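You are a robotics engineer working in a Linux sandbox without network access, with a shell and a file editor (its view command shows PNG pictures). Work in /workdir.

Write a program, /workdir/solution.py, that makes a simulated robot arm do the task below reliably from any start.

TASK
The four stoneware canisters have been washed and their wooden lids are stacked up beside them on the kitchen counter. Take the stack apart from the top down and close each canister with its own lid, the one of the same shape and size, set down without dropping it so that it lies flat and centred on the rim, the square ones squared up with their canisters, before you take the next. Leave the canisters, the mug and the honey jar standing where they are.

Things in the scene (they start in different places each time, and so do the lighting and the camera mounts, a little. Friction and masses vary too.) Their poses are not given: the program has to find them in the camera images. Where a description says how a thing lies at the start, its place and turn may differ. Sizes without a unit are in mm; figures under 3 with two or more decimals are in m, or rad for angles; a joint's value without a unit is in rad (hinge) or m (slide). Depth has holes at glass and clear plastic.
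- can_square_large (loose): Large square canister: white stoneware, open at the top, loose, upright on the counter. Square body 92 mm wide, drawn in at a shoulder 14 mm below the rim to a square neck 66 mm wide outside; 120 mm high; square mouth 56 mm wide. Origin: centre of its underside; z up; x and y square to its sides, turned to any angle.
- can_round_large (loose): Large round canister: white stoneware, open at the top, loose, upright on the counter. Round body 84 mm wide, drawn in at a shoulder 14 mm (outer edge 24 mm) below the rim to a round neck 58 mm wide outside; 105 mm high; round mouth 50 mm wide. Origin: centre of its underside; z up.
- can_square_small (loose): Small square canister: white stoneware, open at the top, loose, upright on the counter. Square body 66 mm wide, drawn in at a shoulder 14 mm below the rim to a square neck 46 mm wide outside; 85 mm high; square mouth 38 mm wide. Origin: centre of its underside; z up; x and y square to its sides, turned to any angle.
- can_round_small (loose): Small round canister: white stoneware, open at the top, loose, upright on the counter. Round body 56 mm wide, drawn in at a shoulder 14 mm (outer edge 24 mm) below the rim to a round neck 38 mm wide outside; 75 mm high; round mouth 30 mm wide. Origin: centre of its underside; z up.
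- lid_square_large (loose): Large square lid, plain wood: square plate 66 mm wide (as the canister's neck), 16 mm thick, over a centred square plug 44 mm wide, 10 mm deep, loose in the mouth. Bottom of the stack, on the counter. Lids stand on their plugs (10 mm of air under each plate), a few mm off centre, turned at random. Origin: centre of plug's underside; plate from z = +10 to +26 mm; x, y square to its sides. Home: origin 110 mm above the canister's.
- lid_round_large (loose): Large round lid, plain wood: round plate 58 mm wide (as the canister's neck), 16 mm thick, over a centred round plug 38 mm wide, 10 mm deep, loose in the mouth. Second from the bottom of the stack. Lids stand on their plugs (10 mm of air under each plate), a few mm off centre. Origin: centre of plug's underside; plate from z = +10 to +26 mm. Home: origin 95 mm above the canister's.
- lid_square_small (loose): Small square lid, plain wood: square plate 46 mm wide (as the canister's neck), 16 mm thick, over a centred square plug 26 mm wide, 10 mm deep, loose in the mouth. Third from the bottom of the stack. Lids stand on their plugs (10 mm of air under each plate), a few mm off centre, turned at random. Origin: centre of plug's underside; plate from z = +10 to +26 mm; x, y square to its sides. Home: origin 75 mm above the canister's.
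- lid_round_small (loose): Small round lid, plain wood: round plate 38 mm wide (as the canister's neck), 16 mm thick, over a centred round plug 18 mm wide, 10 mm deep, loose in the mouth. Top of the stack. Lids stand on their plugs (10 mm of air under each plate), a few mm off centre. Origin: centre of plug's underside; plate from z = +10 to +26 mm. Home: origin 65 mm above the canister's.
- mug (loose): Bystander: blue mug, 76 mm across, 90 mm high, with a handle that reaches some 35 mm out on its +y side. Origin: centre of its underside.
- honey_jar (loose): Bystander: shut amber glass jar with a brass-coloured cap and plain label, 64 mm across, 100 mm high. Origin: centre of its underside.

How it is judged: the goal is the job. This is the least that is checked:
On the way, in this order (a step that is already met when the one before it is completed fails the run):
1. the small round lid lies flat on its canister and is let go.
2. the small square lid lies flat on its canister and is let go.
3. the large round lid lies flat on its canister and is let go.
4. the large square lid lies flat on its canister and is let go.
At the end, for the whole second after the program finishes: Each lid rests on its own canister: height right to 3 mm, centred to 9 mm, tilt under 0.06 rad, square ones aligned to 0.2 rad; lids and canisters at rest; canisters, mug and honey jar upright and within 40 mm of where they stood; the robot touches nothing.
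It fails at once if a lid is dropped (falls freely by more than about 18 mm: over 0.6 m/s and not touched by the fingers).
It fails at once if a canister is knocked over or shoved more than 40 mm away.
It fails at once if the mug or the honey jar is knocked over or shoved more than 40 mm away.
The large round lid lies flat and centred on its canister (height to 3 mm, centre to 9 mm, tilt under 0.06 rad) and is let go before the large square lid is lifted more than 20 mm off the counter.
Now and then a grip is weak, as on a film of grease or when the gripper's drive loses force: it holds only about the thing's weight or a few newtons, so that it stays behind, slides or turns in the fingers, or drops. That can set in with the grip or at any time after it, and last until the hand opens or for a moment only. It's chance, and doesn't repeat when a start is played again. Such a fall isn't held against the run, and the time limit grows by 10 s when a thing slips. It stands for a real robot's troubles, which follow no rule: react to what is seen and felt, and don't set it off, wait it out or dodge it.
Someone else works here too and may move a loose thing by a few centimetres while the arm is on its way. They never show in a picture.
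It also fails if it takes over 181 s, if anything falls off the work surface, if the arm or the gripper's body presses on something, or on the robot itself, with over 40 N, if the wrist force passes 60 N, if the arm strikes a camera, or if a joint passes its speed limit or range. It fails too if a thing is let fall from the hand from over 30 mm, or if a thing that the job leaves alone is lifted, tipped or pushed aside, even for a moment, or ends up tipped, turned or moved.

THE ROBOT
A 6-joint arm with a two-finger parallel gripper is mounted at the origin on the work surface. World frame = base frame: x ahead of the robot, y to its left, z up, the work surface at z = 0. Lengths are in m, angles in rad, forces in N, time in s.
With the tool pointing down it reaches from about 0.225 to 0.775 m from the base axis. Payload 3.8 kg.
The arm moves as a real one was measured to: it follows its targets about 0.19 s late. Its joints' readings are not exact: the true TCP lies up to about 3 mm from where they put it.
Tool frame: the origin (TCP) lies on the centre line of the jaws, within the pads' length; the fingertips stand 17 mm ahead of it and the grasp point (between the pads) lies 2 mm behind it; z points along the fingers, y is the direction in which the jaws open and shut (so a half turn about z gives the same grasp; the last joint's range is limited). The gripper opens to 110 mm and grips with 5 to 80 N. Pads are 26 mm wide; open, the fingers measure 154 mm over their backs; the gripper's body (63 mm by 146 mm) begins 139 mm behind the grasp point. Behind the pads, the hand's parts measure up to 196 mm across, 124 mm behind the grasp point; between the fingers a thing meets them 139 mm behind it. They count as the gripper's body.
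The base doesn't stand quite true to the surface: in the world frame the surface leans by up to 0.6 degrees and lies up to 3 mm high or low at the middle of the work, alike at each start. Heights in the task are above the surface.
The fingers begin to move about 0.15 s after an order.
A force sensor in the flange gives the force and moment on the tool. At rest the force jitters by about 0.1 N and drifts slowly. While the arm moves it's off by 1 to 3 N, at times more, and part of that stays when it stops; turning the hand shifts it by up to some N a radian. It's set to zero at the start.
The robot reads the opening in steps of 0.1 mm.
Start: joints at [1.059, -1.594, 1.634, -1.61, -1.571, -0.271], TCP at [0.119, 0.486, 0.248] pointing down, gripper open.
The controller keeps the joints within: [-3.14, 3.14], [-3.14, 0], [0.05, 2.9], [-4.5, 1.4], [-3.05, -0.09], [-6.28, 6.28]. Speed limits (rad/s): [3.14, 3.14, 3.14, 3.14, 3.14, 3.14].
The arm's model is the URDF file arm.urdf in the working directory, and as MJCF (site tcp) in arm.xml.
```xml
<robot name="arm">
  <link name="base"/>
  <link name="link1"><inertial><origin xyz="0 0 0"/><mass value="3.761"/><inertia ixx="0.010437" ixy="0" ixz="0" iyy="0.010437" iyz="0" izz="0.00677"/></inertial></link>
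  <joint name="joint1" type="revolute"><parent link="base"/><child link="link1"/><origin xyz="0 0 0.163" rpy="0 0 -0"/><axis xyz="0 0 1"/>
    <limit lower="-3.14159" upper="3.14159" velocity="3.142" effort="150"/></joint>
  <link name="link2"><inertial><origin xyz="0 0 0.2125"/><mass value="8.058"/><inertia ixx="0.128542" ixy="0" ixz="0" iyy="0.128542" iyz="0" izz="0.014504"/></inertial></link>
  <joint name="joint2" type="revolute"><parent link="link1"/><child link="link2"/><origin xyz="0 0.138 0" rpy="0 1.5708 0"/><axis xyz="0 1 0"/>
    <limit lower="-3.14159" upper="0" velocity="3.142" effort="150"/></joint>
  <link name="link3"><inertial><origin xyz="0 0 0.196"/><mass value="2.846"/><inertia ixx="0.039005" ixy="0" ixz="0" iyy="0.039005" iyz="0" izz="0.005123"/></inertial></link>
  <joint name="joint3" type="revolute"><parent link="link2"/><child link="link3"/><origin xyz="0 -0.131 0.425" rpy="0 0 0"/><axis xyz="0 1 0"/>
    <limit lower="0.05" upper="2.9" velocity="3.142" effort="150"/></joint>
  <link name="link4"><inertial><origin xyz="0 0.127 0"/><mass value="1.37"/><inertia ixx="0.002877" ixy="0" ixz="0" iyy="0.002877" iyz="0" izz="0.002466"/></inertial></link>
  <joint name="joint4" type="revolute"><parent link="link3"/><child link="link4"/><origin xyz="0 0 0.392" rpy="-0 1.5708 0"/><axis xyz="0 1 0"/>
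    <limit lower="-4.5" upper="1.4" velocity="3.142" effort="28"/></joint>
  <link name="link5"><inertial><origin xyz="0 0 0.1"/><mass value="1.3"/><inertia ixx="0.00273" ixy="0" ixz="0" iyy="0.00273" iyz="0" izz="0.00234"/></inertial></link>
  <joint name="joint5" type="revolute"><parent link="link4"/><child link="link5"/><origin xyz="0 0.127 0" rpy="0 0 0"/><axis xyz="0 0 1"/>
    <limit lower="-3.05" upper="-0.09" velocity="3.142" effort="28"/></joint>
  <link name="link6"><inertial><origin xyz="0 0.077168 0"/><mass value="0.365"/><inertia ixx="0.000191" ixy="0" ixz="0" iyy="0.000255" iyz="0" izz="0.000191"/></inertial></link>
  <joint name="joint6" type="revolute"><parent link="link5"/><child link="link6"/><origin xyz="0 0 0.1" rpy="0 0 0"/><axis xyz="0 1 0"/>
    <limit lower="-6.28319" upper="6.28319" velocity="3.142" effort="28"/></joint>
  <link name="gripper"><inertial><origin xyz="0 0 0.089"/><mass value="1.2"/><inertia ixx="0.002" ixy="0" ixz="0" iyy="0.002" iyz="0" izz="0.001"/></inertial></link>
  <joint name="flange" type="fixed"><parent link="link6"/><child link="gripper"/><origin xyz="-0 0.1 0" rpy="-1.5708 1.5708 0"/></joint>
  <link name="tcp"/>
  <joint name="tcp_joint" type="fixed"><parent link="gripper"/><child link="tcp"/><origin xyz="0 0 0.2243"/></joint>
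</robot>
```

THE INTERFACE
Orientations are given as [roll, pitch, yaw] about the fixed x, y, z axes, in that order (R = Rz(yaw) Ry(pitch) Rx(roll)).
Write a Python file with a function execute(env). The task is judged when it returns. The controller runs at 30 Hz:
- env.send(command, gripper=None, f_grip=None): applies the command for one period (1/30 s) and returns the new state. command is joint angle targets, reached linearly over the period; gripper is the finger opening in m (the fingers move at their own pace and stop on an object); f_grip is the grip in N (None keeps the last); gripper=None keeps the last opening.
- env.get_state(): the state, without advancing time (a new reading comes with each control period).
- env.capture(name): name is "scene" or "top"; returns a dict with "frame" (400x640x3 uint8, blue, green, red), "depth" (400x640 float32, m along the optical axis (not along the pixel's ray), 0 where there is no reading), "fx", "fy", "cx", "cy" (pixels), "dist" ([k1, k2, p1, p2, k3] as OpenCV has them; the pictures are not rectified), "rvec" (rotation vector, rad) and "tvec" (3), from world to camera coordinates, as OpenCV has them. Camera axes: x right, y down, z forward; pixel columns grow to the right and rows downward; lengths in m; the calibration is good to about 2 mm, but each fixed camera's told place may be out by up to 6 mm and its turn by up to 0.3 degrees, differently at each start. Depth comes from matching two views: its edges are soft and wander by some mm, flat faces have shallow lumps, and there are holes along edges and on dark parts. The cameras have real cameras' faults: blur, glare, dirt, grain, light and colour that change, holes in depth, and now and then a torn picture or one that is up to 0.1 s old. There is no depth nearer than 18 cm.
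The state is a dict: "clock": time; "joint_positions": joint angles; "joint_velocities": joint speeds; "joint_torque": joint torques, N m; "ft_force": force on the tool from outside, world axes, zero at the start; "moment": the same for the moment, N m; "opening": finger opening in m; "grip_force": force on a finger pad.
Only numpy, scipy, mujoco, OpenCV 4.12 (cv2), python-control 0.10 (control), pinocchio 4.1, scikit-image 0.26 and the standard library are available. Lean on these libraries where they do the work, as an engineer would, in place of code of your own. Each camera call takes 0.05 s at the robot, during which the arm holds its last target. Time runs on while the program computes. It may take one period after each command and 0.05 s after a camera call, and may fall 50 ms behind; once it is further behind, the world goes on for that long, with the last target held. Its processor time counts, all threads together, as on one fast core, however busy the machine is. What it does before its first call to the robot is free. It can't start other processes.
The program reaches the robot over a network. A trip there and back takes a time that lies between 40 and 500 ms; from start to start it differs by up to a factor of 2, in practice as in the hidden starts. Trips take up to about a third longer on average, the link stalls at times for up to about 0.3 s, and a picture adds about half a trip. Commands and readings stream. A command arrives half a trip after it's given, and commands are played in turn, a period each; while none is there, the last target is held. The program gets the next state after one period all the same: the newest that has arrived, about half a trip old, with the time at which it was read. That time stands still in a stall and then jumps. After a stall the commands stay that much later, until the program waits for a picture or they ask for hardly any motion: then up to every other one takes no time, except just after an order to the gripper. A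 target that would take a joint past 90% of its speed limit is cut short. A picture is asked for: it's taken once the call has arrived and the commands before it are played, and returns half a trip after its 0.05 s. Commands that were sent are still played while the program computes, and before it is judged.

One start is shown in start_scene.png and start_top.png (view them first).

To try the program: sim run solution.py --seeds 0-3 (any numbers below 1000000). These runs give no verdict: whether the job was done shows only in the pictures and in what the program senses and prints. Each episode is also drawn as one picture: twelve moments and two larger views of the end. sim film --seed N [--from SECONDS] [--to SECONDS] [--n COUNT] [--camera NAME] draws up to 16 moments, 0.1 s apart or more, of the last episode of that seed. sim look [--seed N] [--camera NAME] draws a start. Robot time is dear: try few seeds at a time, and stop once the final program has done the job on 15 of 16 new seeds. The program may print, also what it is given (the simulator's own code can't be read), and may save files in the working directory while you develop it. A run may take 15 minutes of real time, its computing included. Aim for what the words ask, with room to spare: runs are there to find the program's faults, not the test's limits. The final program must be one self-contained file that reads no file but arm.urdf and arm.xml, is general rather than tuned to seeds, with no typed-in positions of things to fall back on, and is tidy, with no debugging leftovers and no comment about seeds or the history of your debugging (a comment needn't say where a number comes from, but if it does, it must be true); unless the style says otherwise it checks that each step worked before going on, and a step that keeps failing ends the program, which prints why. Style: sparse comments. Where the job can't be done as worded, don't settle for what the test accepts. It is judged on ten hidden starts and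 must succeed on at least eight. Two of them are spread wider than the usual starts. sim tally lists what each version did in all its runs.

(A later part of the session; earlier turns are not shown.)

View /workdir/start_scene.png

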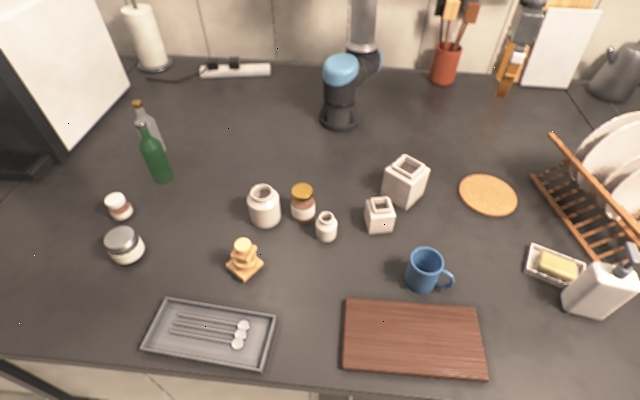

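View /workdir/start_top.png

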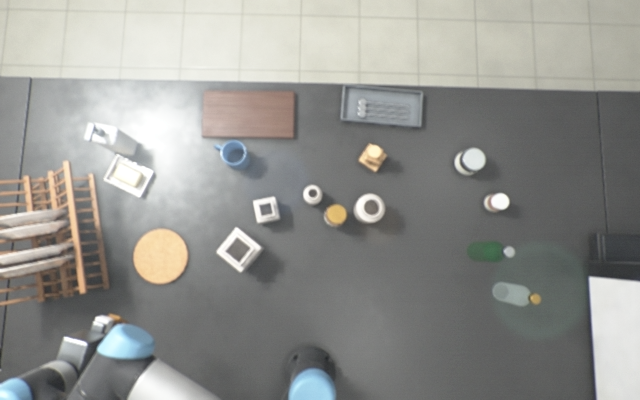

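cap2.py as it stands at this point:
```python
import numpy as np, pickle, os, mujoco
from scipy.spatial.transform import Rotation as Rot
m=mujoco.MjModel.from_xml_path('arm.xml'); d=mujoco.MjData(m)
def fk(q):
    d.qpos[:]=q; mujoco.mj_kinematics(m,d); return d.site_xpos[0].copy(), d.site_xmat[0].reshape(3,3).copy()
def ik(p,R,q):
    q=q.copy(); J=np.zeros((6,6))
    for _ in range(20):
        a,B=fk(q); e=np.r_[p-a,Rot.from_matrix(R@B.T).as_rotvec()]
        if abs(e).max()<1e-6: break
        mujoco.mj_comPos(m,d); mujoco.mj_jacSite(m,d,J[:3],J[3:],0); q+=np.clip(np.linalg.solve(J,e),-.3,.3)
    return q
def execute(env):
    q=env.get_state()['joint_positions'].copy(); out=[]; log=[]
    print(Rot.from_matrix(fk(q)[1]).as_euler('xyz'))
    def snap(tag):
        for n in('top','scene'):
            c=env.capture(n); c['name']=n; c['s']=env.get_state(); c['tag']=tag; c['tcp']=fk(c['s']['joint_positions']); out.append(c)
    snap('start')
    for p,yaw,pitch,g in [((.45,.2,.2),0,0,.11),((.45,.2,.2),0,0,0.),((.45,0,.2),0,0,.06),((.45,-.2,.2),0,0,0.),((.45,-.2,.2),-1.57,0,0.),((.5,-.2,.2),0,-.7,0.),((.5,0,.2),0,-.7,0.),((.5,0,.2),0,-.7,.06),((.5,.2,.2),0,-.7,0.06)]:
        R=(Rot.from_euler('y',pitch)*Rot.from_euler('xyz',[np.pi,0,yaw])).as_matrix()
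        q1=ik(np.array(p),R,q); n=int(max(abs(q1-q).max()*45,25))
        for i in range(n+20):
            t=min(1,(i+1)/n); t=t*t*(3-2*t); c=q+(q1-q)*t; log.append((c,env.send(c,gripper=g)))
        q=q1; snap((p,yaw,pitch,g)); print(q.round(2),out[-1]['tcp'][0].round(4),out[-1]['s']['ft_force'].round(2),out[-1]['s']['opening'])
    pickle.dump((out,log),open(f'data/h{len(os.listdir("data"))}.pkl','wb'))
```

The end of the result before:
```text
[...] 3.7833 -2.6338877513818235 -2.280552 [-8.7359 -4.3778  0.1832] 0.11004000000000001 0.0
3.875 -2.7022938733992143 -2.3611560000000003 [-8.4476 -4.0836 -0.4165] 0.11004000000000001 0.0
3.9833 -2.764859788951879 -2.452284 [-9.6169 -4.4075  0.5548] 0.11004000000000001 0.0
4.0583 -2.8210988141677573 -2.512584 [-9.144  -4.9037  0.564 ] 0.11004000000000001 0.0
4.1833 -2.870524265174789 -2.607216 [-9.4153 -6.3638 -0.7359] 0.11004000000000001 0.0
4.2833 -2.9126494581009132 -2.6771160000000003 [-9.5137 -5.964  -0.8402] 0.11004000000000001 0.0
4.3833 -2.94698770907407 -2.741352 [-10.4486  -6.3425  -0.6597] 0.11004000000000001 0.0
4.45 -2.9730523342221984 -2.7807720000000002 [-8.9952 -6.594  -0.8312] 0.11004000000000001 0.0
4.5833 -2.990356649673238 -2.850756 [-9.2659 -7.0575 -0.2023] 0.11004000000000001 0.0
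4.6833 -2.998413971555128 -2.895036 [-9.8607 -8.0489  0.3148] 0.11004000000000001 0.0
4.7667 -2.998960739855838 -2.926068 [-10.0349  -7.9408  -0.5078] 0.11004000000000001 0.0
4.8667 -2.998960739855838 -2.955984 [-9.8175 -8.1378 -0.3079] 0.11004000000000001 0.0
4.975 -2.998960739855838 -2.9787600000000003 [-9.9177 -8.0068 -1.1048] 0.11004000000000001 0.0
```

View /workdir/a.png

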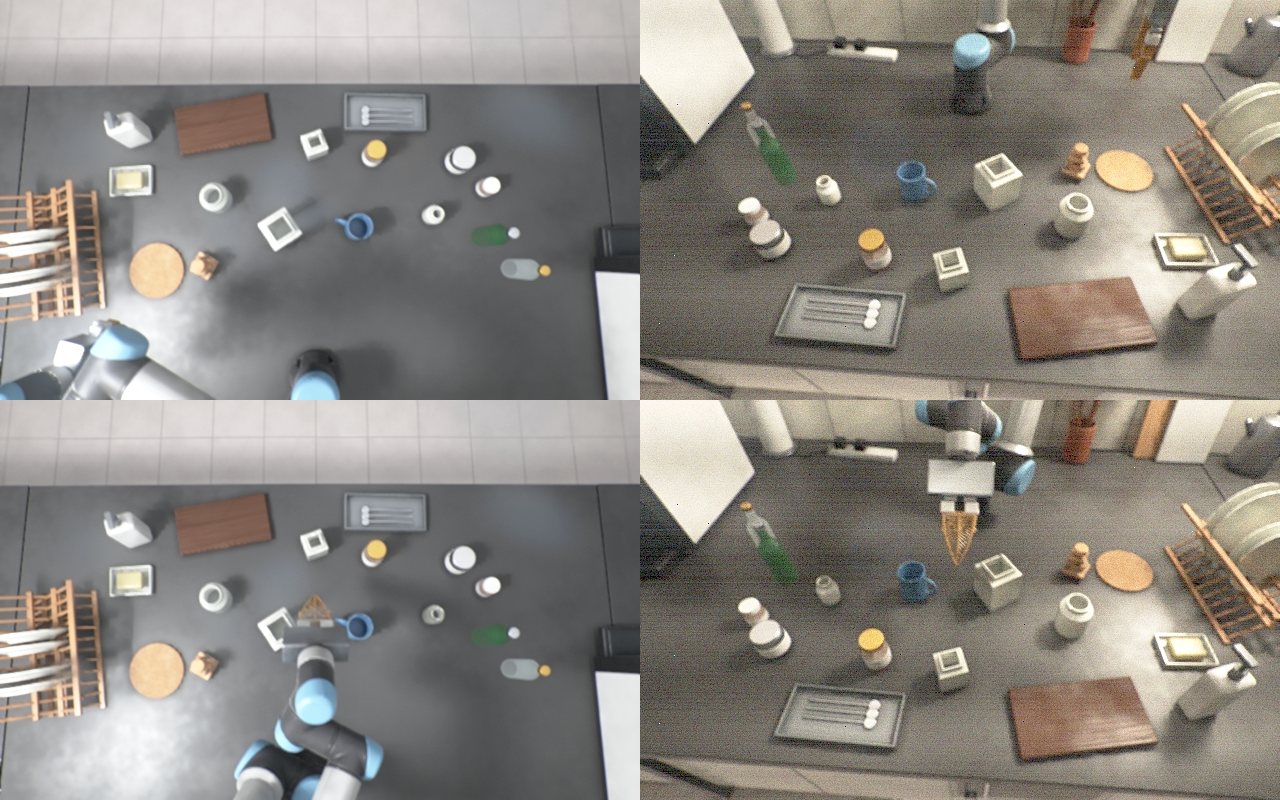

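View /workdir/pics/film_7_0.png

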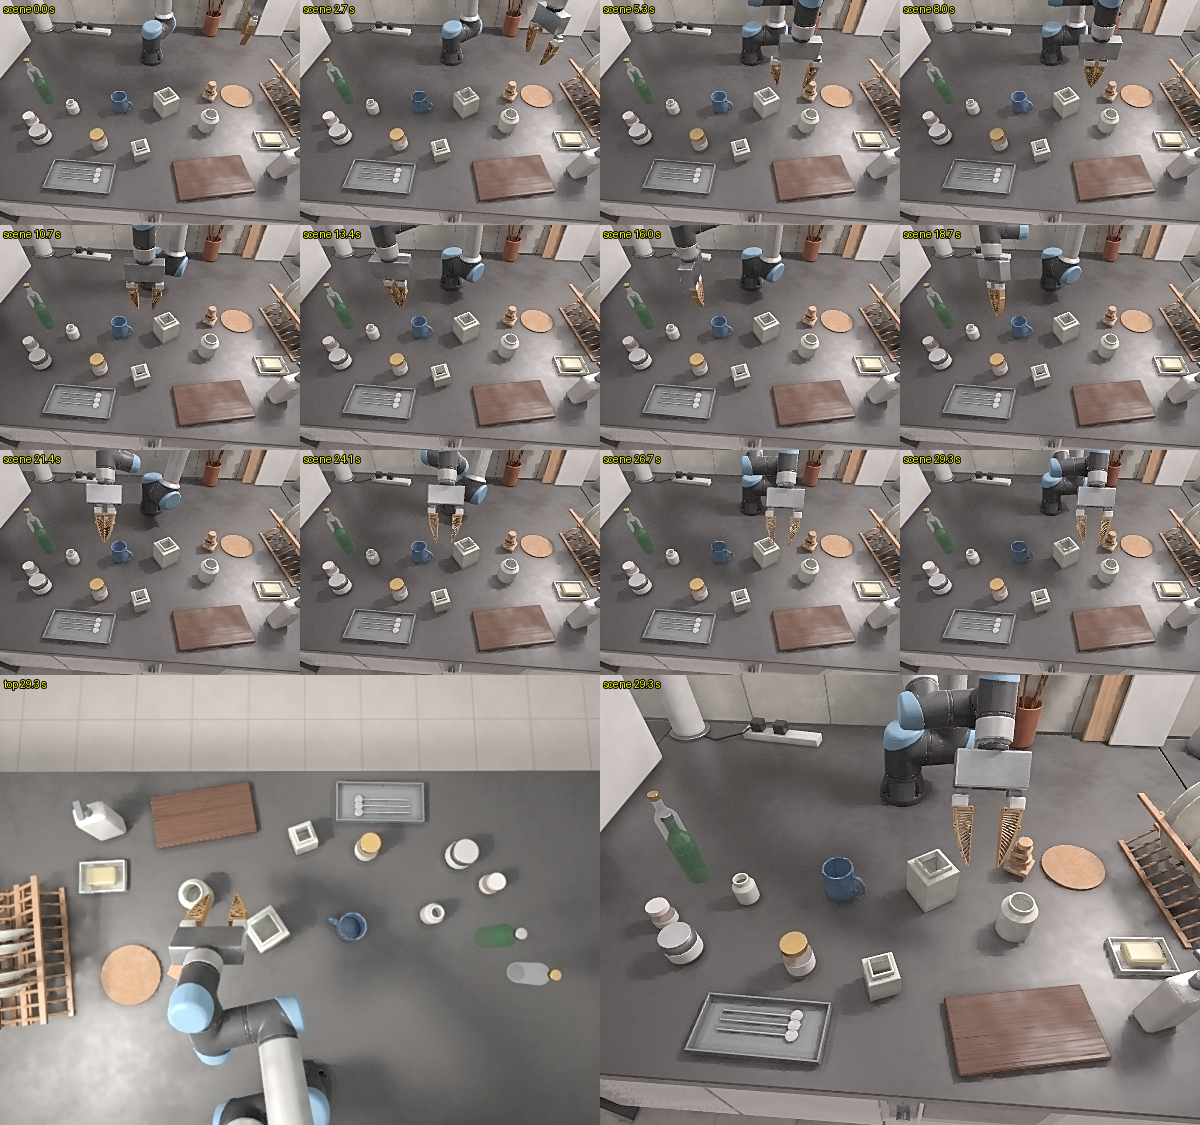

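```bash
cd /workdir; python - <<'E'
s=open('cap2.py').read()
a=s.index('[((.45,.2,.2),0,0,.11)'); b=s.index(':\n        R=')
s=s[:a]+"[((.5,.2,.2),-np.pi,-.8,.06),((.5,0,.2),-np.pi,-.8,.06),((.5,-.2,.2),-np.pi,-.8,.06),((.74,.05,.38),-np.pi,-.78,.06),((.74,.05,.38),-np.pi/2,-.78,.06),((.74,.05,.38),-np.pi/2,-.78,.0),((.74,.05,.38),-np.pi,-.78,.0),((.55,.0,.55),-np.pi,-1.3,.06),((.25,.0,.2),-np.pi,0,.06),((.25,.3,.2),-np.pi,0,.06)]"+s[b:]
s=s.replace("""f'data/h{len(os.listdir("data"))}.pkl'""","""f'data/h_{abs(out[0]["rvec"][0]):.4f}.pkl'""")
open('cap2.py','w').write(s)
E
sim run cap2.py --seeds 3; ls data
cat > v2.py <<'E'
import pickle,cv2,numpy as np,sys
o,log=pickle.load(open(sys.argv[1],'rb'))
T=[]
for i,ax in ((9,1),(11,0),(13,0),(15,1),(16,1)):
    c=o[i]; p,R=c['tcp']
    K=np.array([[c['fx'],0,c['cx']],[0,c['fy'],c['cy']],[0,0,1]])
    a,z=np.meshgrid(np.arange(-.1,.1,.00025),np.arange(-.25,.04,.00025))
    L=np.zeros(a.shape+(3,)); L[...,ax]=a; L[...,2]=z
    uv=cv2.projectPoints(L.reshape(-1,3)@R.T+p,c['rvec'],c['tvec'],K,c['dist'])[0].reshape(a.shape+(2,)).astype(np.float32)
    im=cv2.remap(c['frame'],uv,None,cv2.INTER_CUBIC)
    for y in range(0,1160,40): cv2.line(im,(0,y),(15,y),(0,0,255)); cv2.putText(im,str(y//4-250),(16,y+4),0,.4,(0,0,255))
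    for y in range(0,1160,40):
      for x in range(0,800,40): cv2.circle(im,(x,y),1,(0,255,0) if x==400 or y==1000 else (255,0,0),-1)
    T.append(im[:,60:740])
cv2.imwrite('a.png',np.hstack([T[0],T[1][:,160:520],T[2][:,160:520],T[4]]))
cv2.imwrite('b.png',np.vstack([np.hstack([o[i]['frame'],o[i+1]['frame']]) for i in (2,6,18,20)]))
E
python v2.py data/h_*.pkl
```

View /workdir/a.png

View /workdir/b.png

```text
seed 3: stopped at 27.30 s: the arm or the gripper's body pressed on something with over 40 N (27.3 s)
  peaks (forces smoothed over 0.04 s; joint_speed as a share of its limit): {'wrist_N': 46.68, 'joint_speed': 0.32}
  printed:
    [ 3.14155364e+00 -6.43713522e-06 -1.81158833e+00]
    [ 0.23 -1.78  2.38 -2.97 -1.73  0.16] [0.5 0.2 0.2] [-0.81 -2.45 -0.08] 0.059998
    [-0.52 -2.03  2.52 -2.79 -1.2  -0.38] [0.5 0.  0.2] [ 0.4  -1.94  0.19] 0.059998
    [-1.06 -1.88  2.37 -2.54 -0.9  -0.89] [ 0.5 -0.2  0.2] [-0.12 -2.05 -0.12] 0.059998
    [-0.17 -1.49  1.6  -2.46 -1.45 -0.12] [0.74 0.05 0.38] [-0.4  -2.28 -0.16] 0.059998
    [-0.17 -1.49  1.6  -2.46 -1.45 -1.69] [0.74 0.05 0.38] [-1.03 -0.33 -0.7 ] 0.059998
    [-0.17 -1.49  1.6  -2.46 -1.45 -1.69] [0.74 0.05 0.38] [-0.87 -0.19 -0.77] 0.000393
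    [-0.17 -1.49  1.6  -2.46 -1.45 -0.12] [0.74 0.05 0.38] [-0.9  -2.44 -0.47] 0.000393
    [-0.6  -2.13  2.08 -2.77 -1.   -0.18] [ 0.55 -0.    0.55] [ 0.37 -2.05  0.39] 0.059998
seed 3 drawn, picture: /workdir/pics/film_8_3.png
1 run
c0.pkl
c1.pkl
c2.pkl
c3.pkl
c4.pkl
c5.pkl
h6.pkl
Traceback (most recent call last):
  File "/workdir/v2.py", line 2, in <module>
    o,log=pickle.load(open(sys.argv[1],'rb'))
                      ~~~~^^^^^^^^^^^^^^^^^^
FileNotFoundError: [Errno 2] No such file or directory: 'data/h_*.pkl'
```

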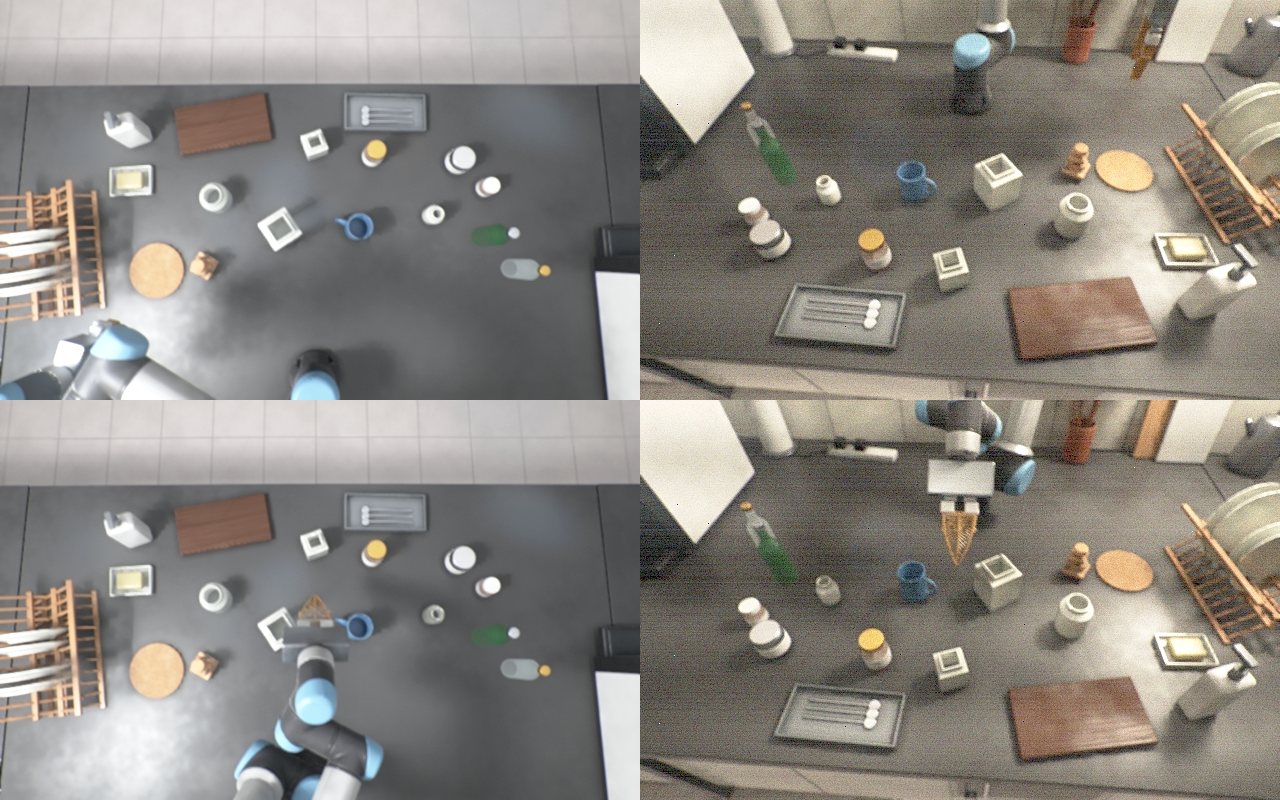

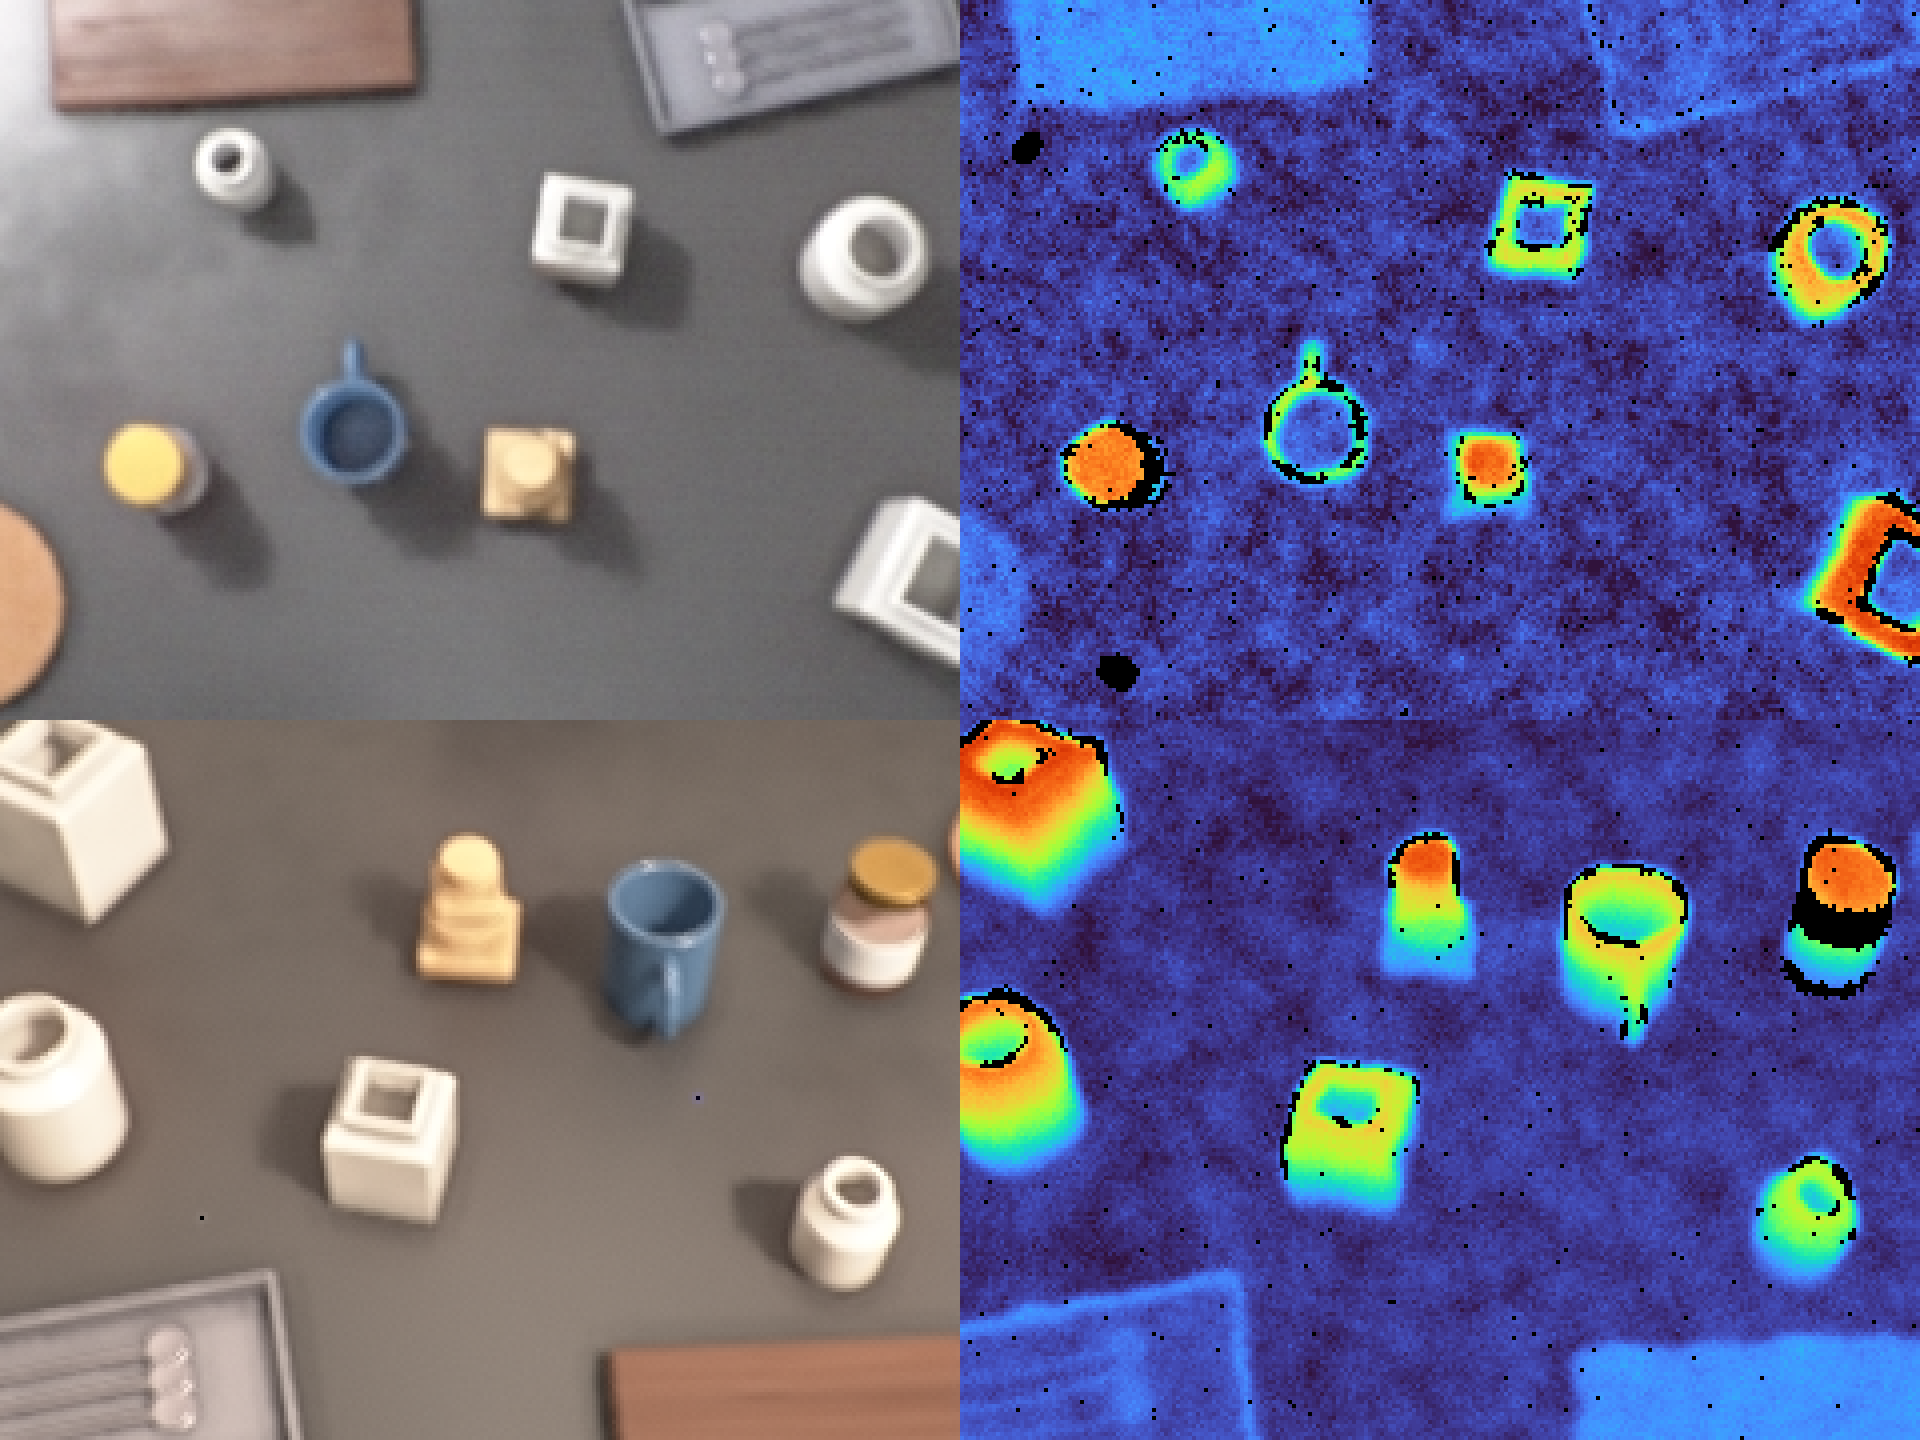

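View /workdir/pics/film_8_3.png

```bash
cd /workdir; python - <<'E'
from cap2 import *
np.set_printoptions(precision=3,suppress=True)
q=np.array([0,-1.6,1.8,-1.7,-1.57,0])
for p in [(.25,0,.2),(.28,0,.2),(.3,0,.2),(.35,0,.2),(.25,.3,.2),(.25,-.3,.2),(.3,0,.05)]:
    q1=ik(np.array(p),Rot.from_euler('xyz',[np.pi,0,-np.pi]).as_matrix(),q); fk(q1); print(p,q1); print(d.xpos[2:].T)
E
```

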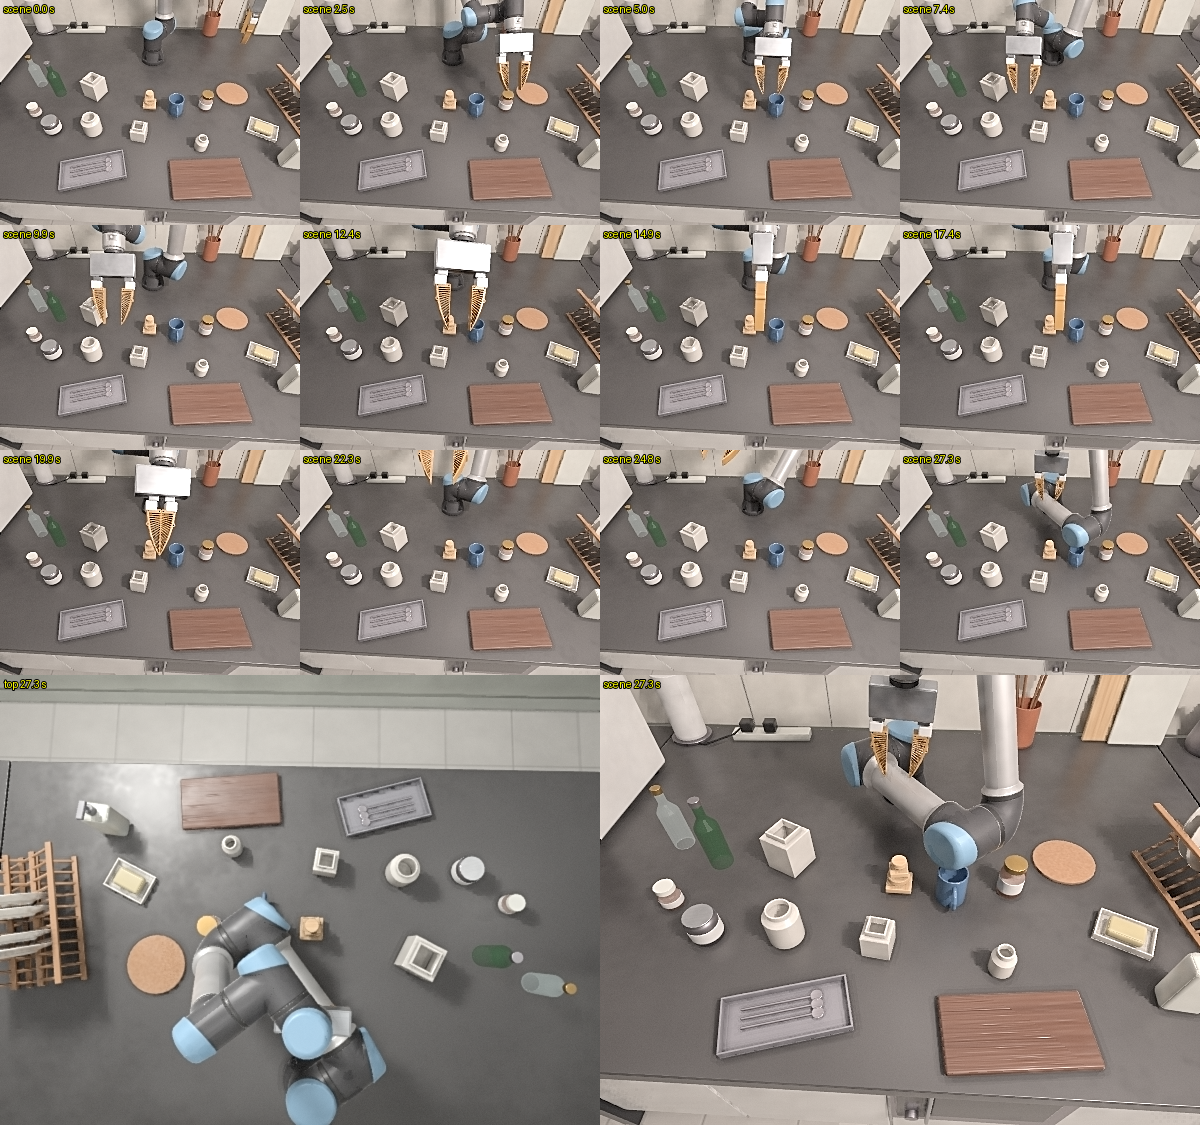

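```text
(0.25, 0, 0.2) [-0.566 -2.286  2.183 -1.467 -1.571 -0.566]
[[ 0.074 -0.232  0.098  0.166  0.25   0.25 ]
 [ 0.117  0.155 -0.054  0.054  0.     0.   ]
 [ 0.163  0.484  0.524  0.524  0.524  0.424]]
(0.28, 0, 0.2) [-0.499 -2.188  2.15  -1.533 -1.571 -0.499]
[[ 0.066 -0.213  0.131  0.192  0.28   0.28 ]
 [ 0.121  0.124 -0.064  0.048  0.     0.   ]
 [ 0.163  0.51   0.524  0.524  0.524  0.424]]
(0.3, 0, 0.2) [-0.463 -2.125  2.125 -1.571 -1.571 -0.463]
[[ 0.062 -0.197  0.154  0.211  0.3    0.3  ]
 [ 0.123  0.106 -0.069  0.045  0.     0.   ]
 [ 0.163  0.524  0.524  0.524  0.524  0.424]]
(0.35, 0, 0.2) [-0.393 -1.976  2.051 -1.646 -1.571 -0.393]
[[ 0.053 -0.152  0.209  0.258  0.35   0.35 ]
 [ 0.127  0.071 -0.079  0.038  0.     0.   ]
 [ 0.163  0.554  0.524  0.524  0.524  0.424]]
(0.25, 0.3, 0.2) [ 0.526 -1.863  1.98  -1.688 -1.571  0.526]
[[-0.069 -0.109  0.227  0.164  0.25   0.25 ]
 [ 0.119 -0.055  0.14   0.25   0.3    0.3  ]
 [ 0.163  0.57   0.524  0.524  0.524  0.424]]
(0.25, -0.3, 0.2) [-1.226 -1.863  1.98  -1.688 -1.571 -1.226]
[[ 0.13  -0.035  0.097  0.216  0.25   0.25 ]
 [ 0.047  0.118 -0.249 -0.206 -0.3   -0.3  ]
 [ 0.163  0.57   0.524  0.524  0.524  0.424]]
(0.3, 0, 0.05) [-0.463 -2.018  2.472 -2.025 -1.571 -0.463]
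[[ 0.062 -0.161  0.154  0.211  0.3    0.3  ]
 [ 0.123  0.088 -0.069  0.045  0.     0.   ]
 [ 0.163  0.546  0.374  0.374  0.374  0.274]]
```

```bash
cd /workdir; python - <<'E'
s=open('cap2.py').read()
s=s.replace("q1=ik(np.array(p),R,q);","q1=q\n        a,B=fk(q)\n        for t in np.linspace(0,1,30): q1=ik(a+t*(np.array(p)-a),Rot.from_rotvec(t*Rot.from_matrix(R@B.T).as_rotvec()).as_matrix()@B,q1)\n        assert q1[2]>.5\n       ")
s=s.replace("((.55,.0,.55),-np.pi,-1.3,.06),((.25,.0,.2),-np.pi,0,.06),((.25,.3,.2),-np.pi,0,.06)","((.6,.0,.5),-np.pi,-1.2,.06),((.27,.0,.2),-np.pi,0,.06),((.25,.3,.2),-np.pi,0,.06)")
open('cap2.py','w').write(s)
E
sim run cap2.py --seeds 3; python v2.py data/h_*.pkl
```

View /workdir/a.png

View /workdir/b.png

```text
seed 3: ran (31.25 s, 0.09 s of it while the program computed)
  peaks (forces smoothed over 0.04 s; joint_speed as a share of its limit): {'wrist_N': 1.83, 'joint_speed': 0.32}
  printed:
    [ 3.14155364e+00 -6.43713522e-06 -1.81158833e+00]
    [ 0.23 -1.78  2.38 -2.97 -1.73  0.16] [0.5 0.2 0.2] [-0.82 -2.45 -0.08] 0.059998
    [-0.52 -2.03  2.52 -2.79 -1.2  -0.38] [0.5 0.  0.2] [ 0.41 -1.95  0.2 ] 0.059998
    [-1.06 -1.88  2.37 -2.54 -0.9  -0.89] [ 0.5 -0.2  0.2] [-0.12 -2.05 -0.12] 0.059998
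    [-0.17 -1.49  1.6  -2.46 -1.45 -0.12] [0.74 0.05 0.38] [-0.38 -2.29 -0.17] 0.059998
    [-0.17 -1.49  1.6  -2.46 -1.45 -1.69] [0.74 0.05 0.38] [-1.02 -0.33 -0.69] 0.059998
    [-0.17 -1.49  1.6  -2.46 -1.45 -1.69] [0.74 0.05 0.38] [-0.9  -0.2  -0.82] 0.000393
    [-0.17 -1.49  1.6  -2.46 -1.45 -0.12] [0.74 0.05 0.38] [-0.89 -2.42 -0.49] 0.000393
    [-0.47 -1.97  2.04 -2.8  -1.14 -0.18] [0.6 0.  0.5] [ 0.22 -2.03  0.21] 0.059998
    [-0.52 -2.22  2.16 -1.51 -1.57 -0.52] [0.27 0.   0.2 ] [ 0.57 -1.6  -1.3 ] 0.059998
    [ 0.53 -1.86  1.98 -1.69 -1.57  0.53] [0.25 0.3  0.2 ] [ 0.13 -2.22 -0.71] 0.059998
seed 3 drawn, picture: /workdir/pics/film_9_3.png
1 run
```

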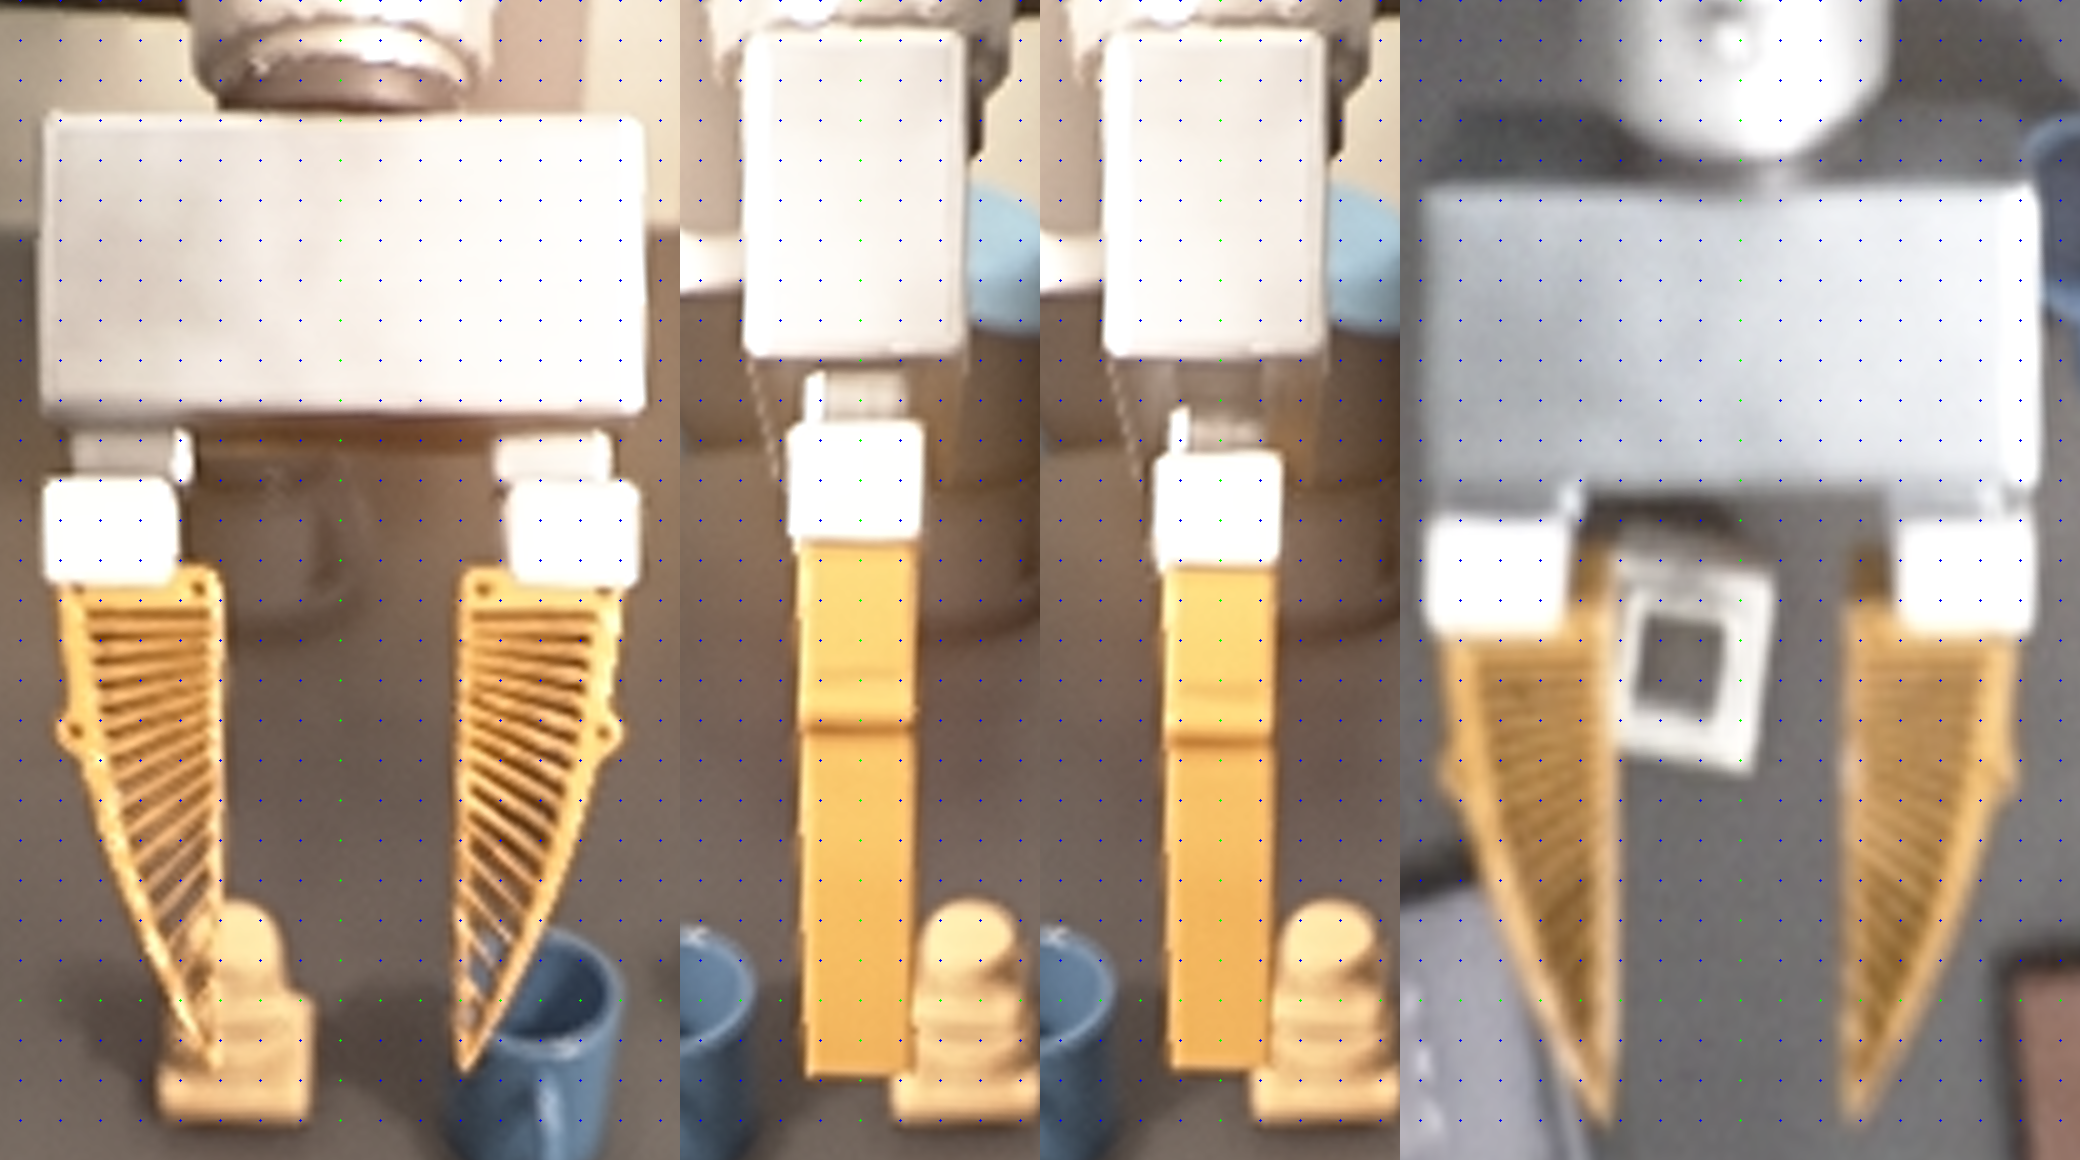

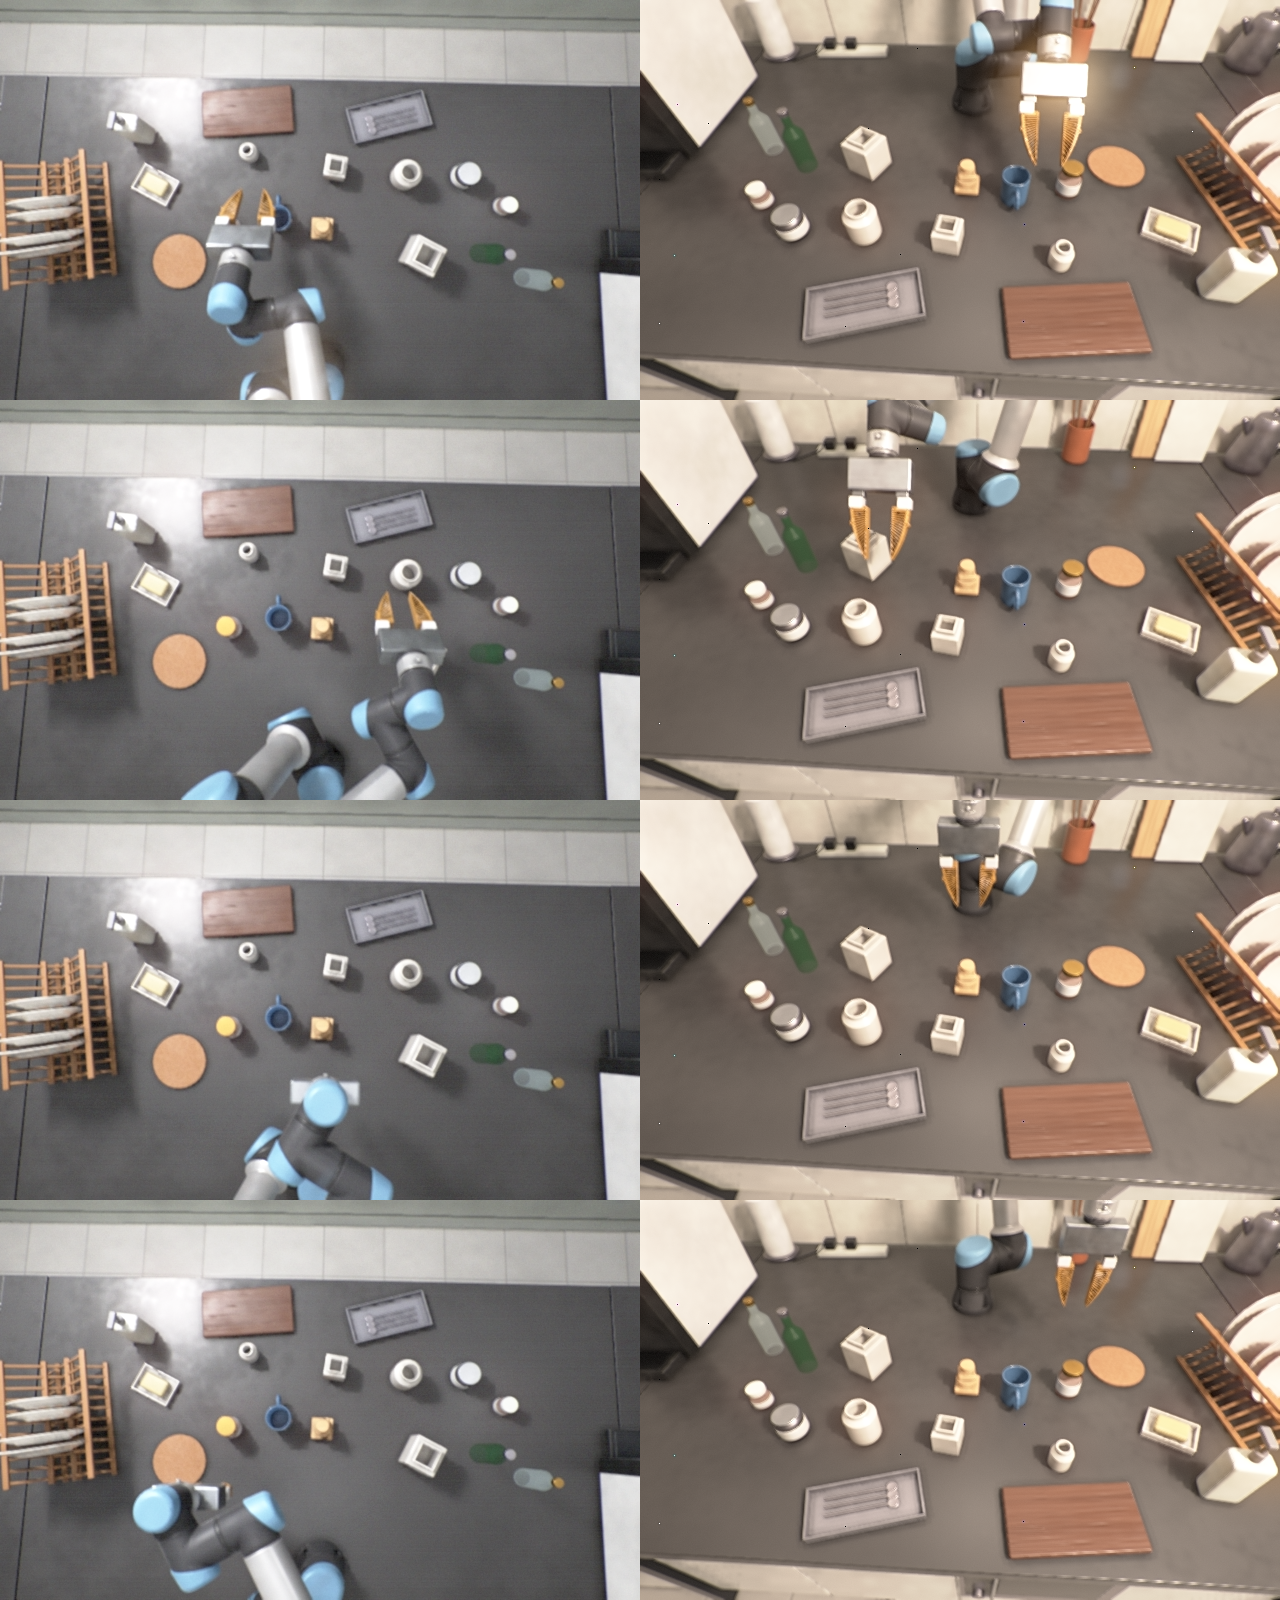

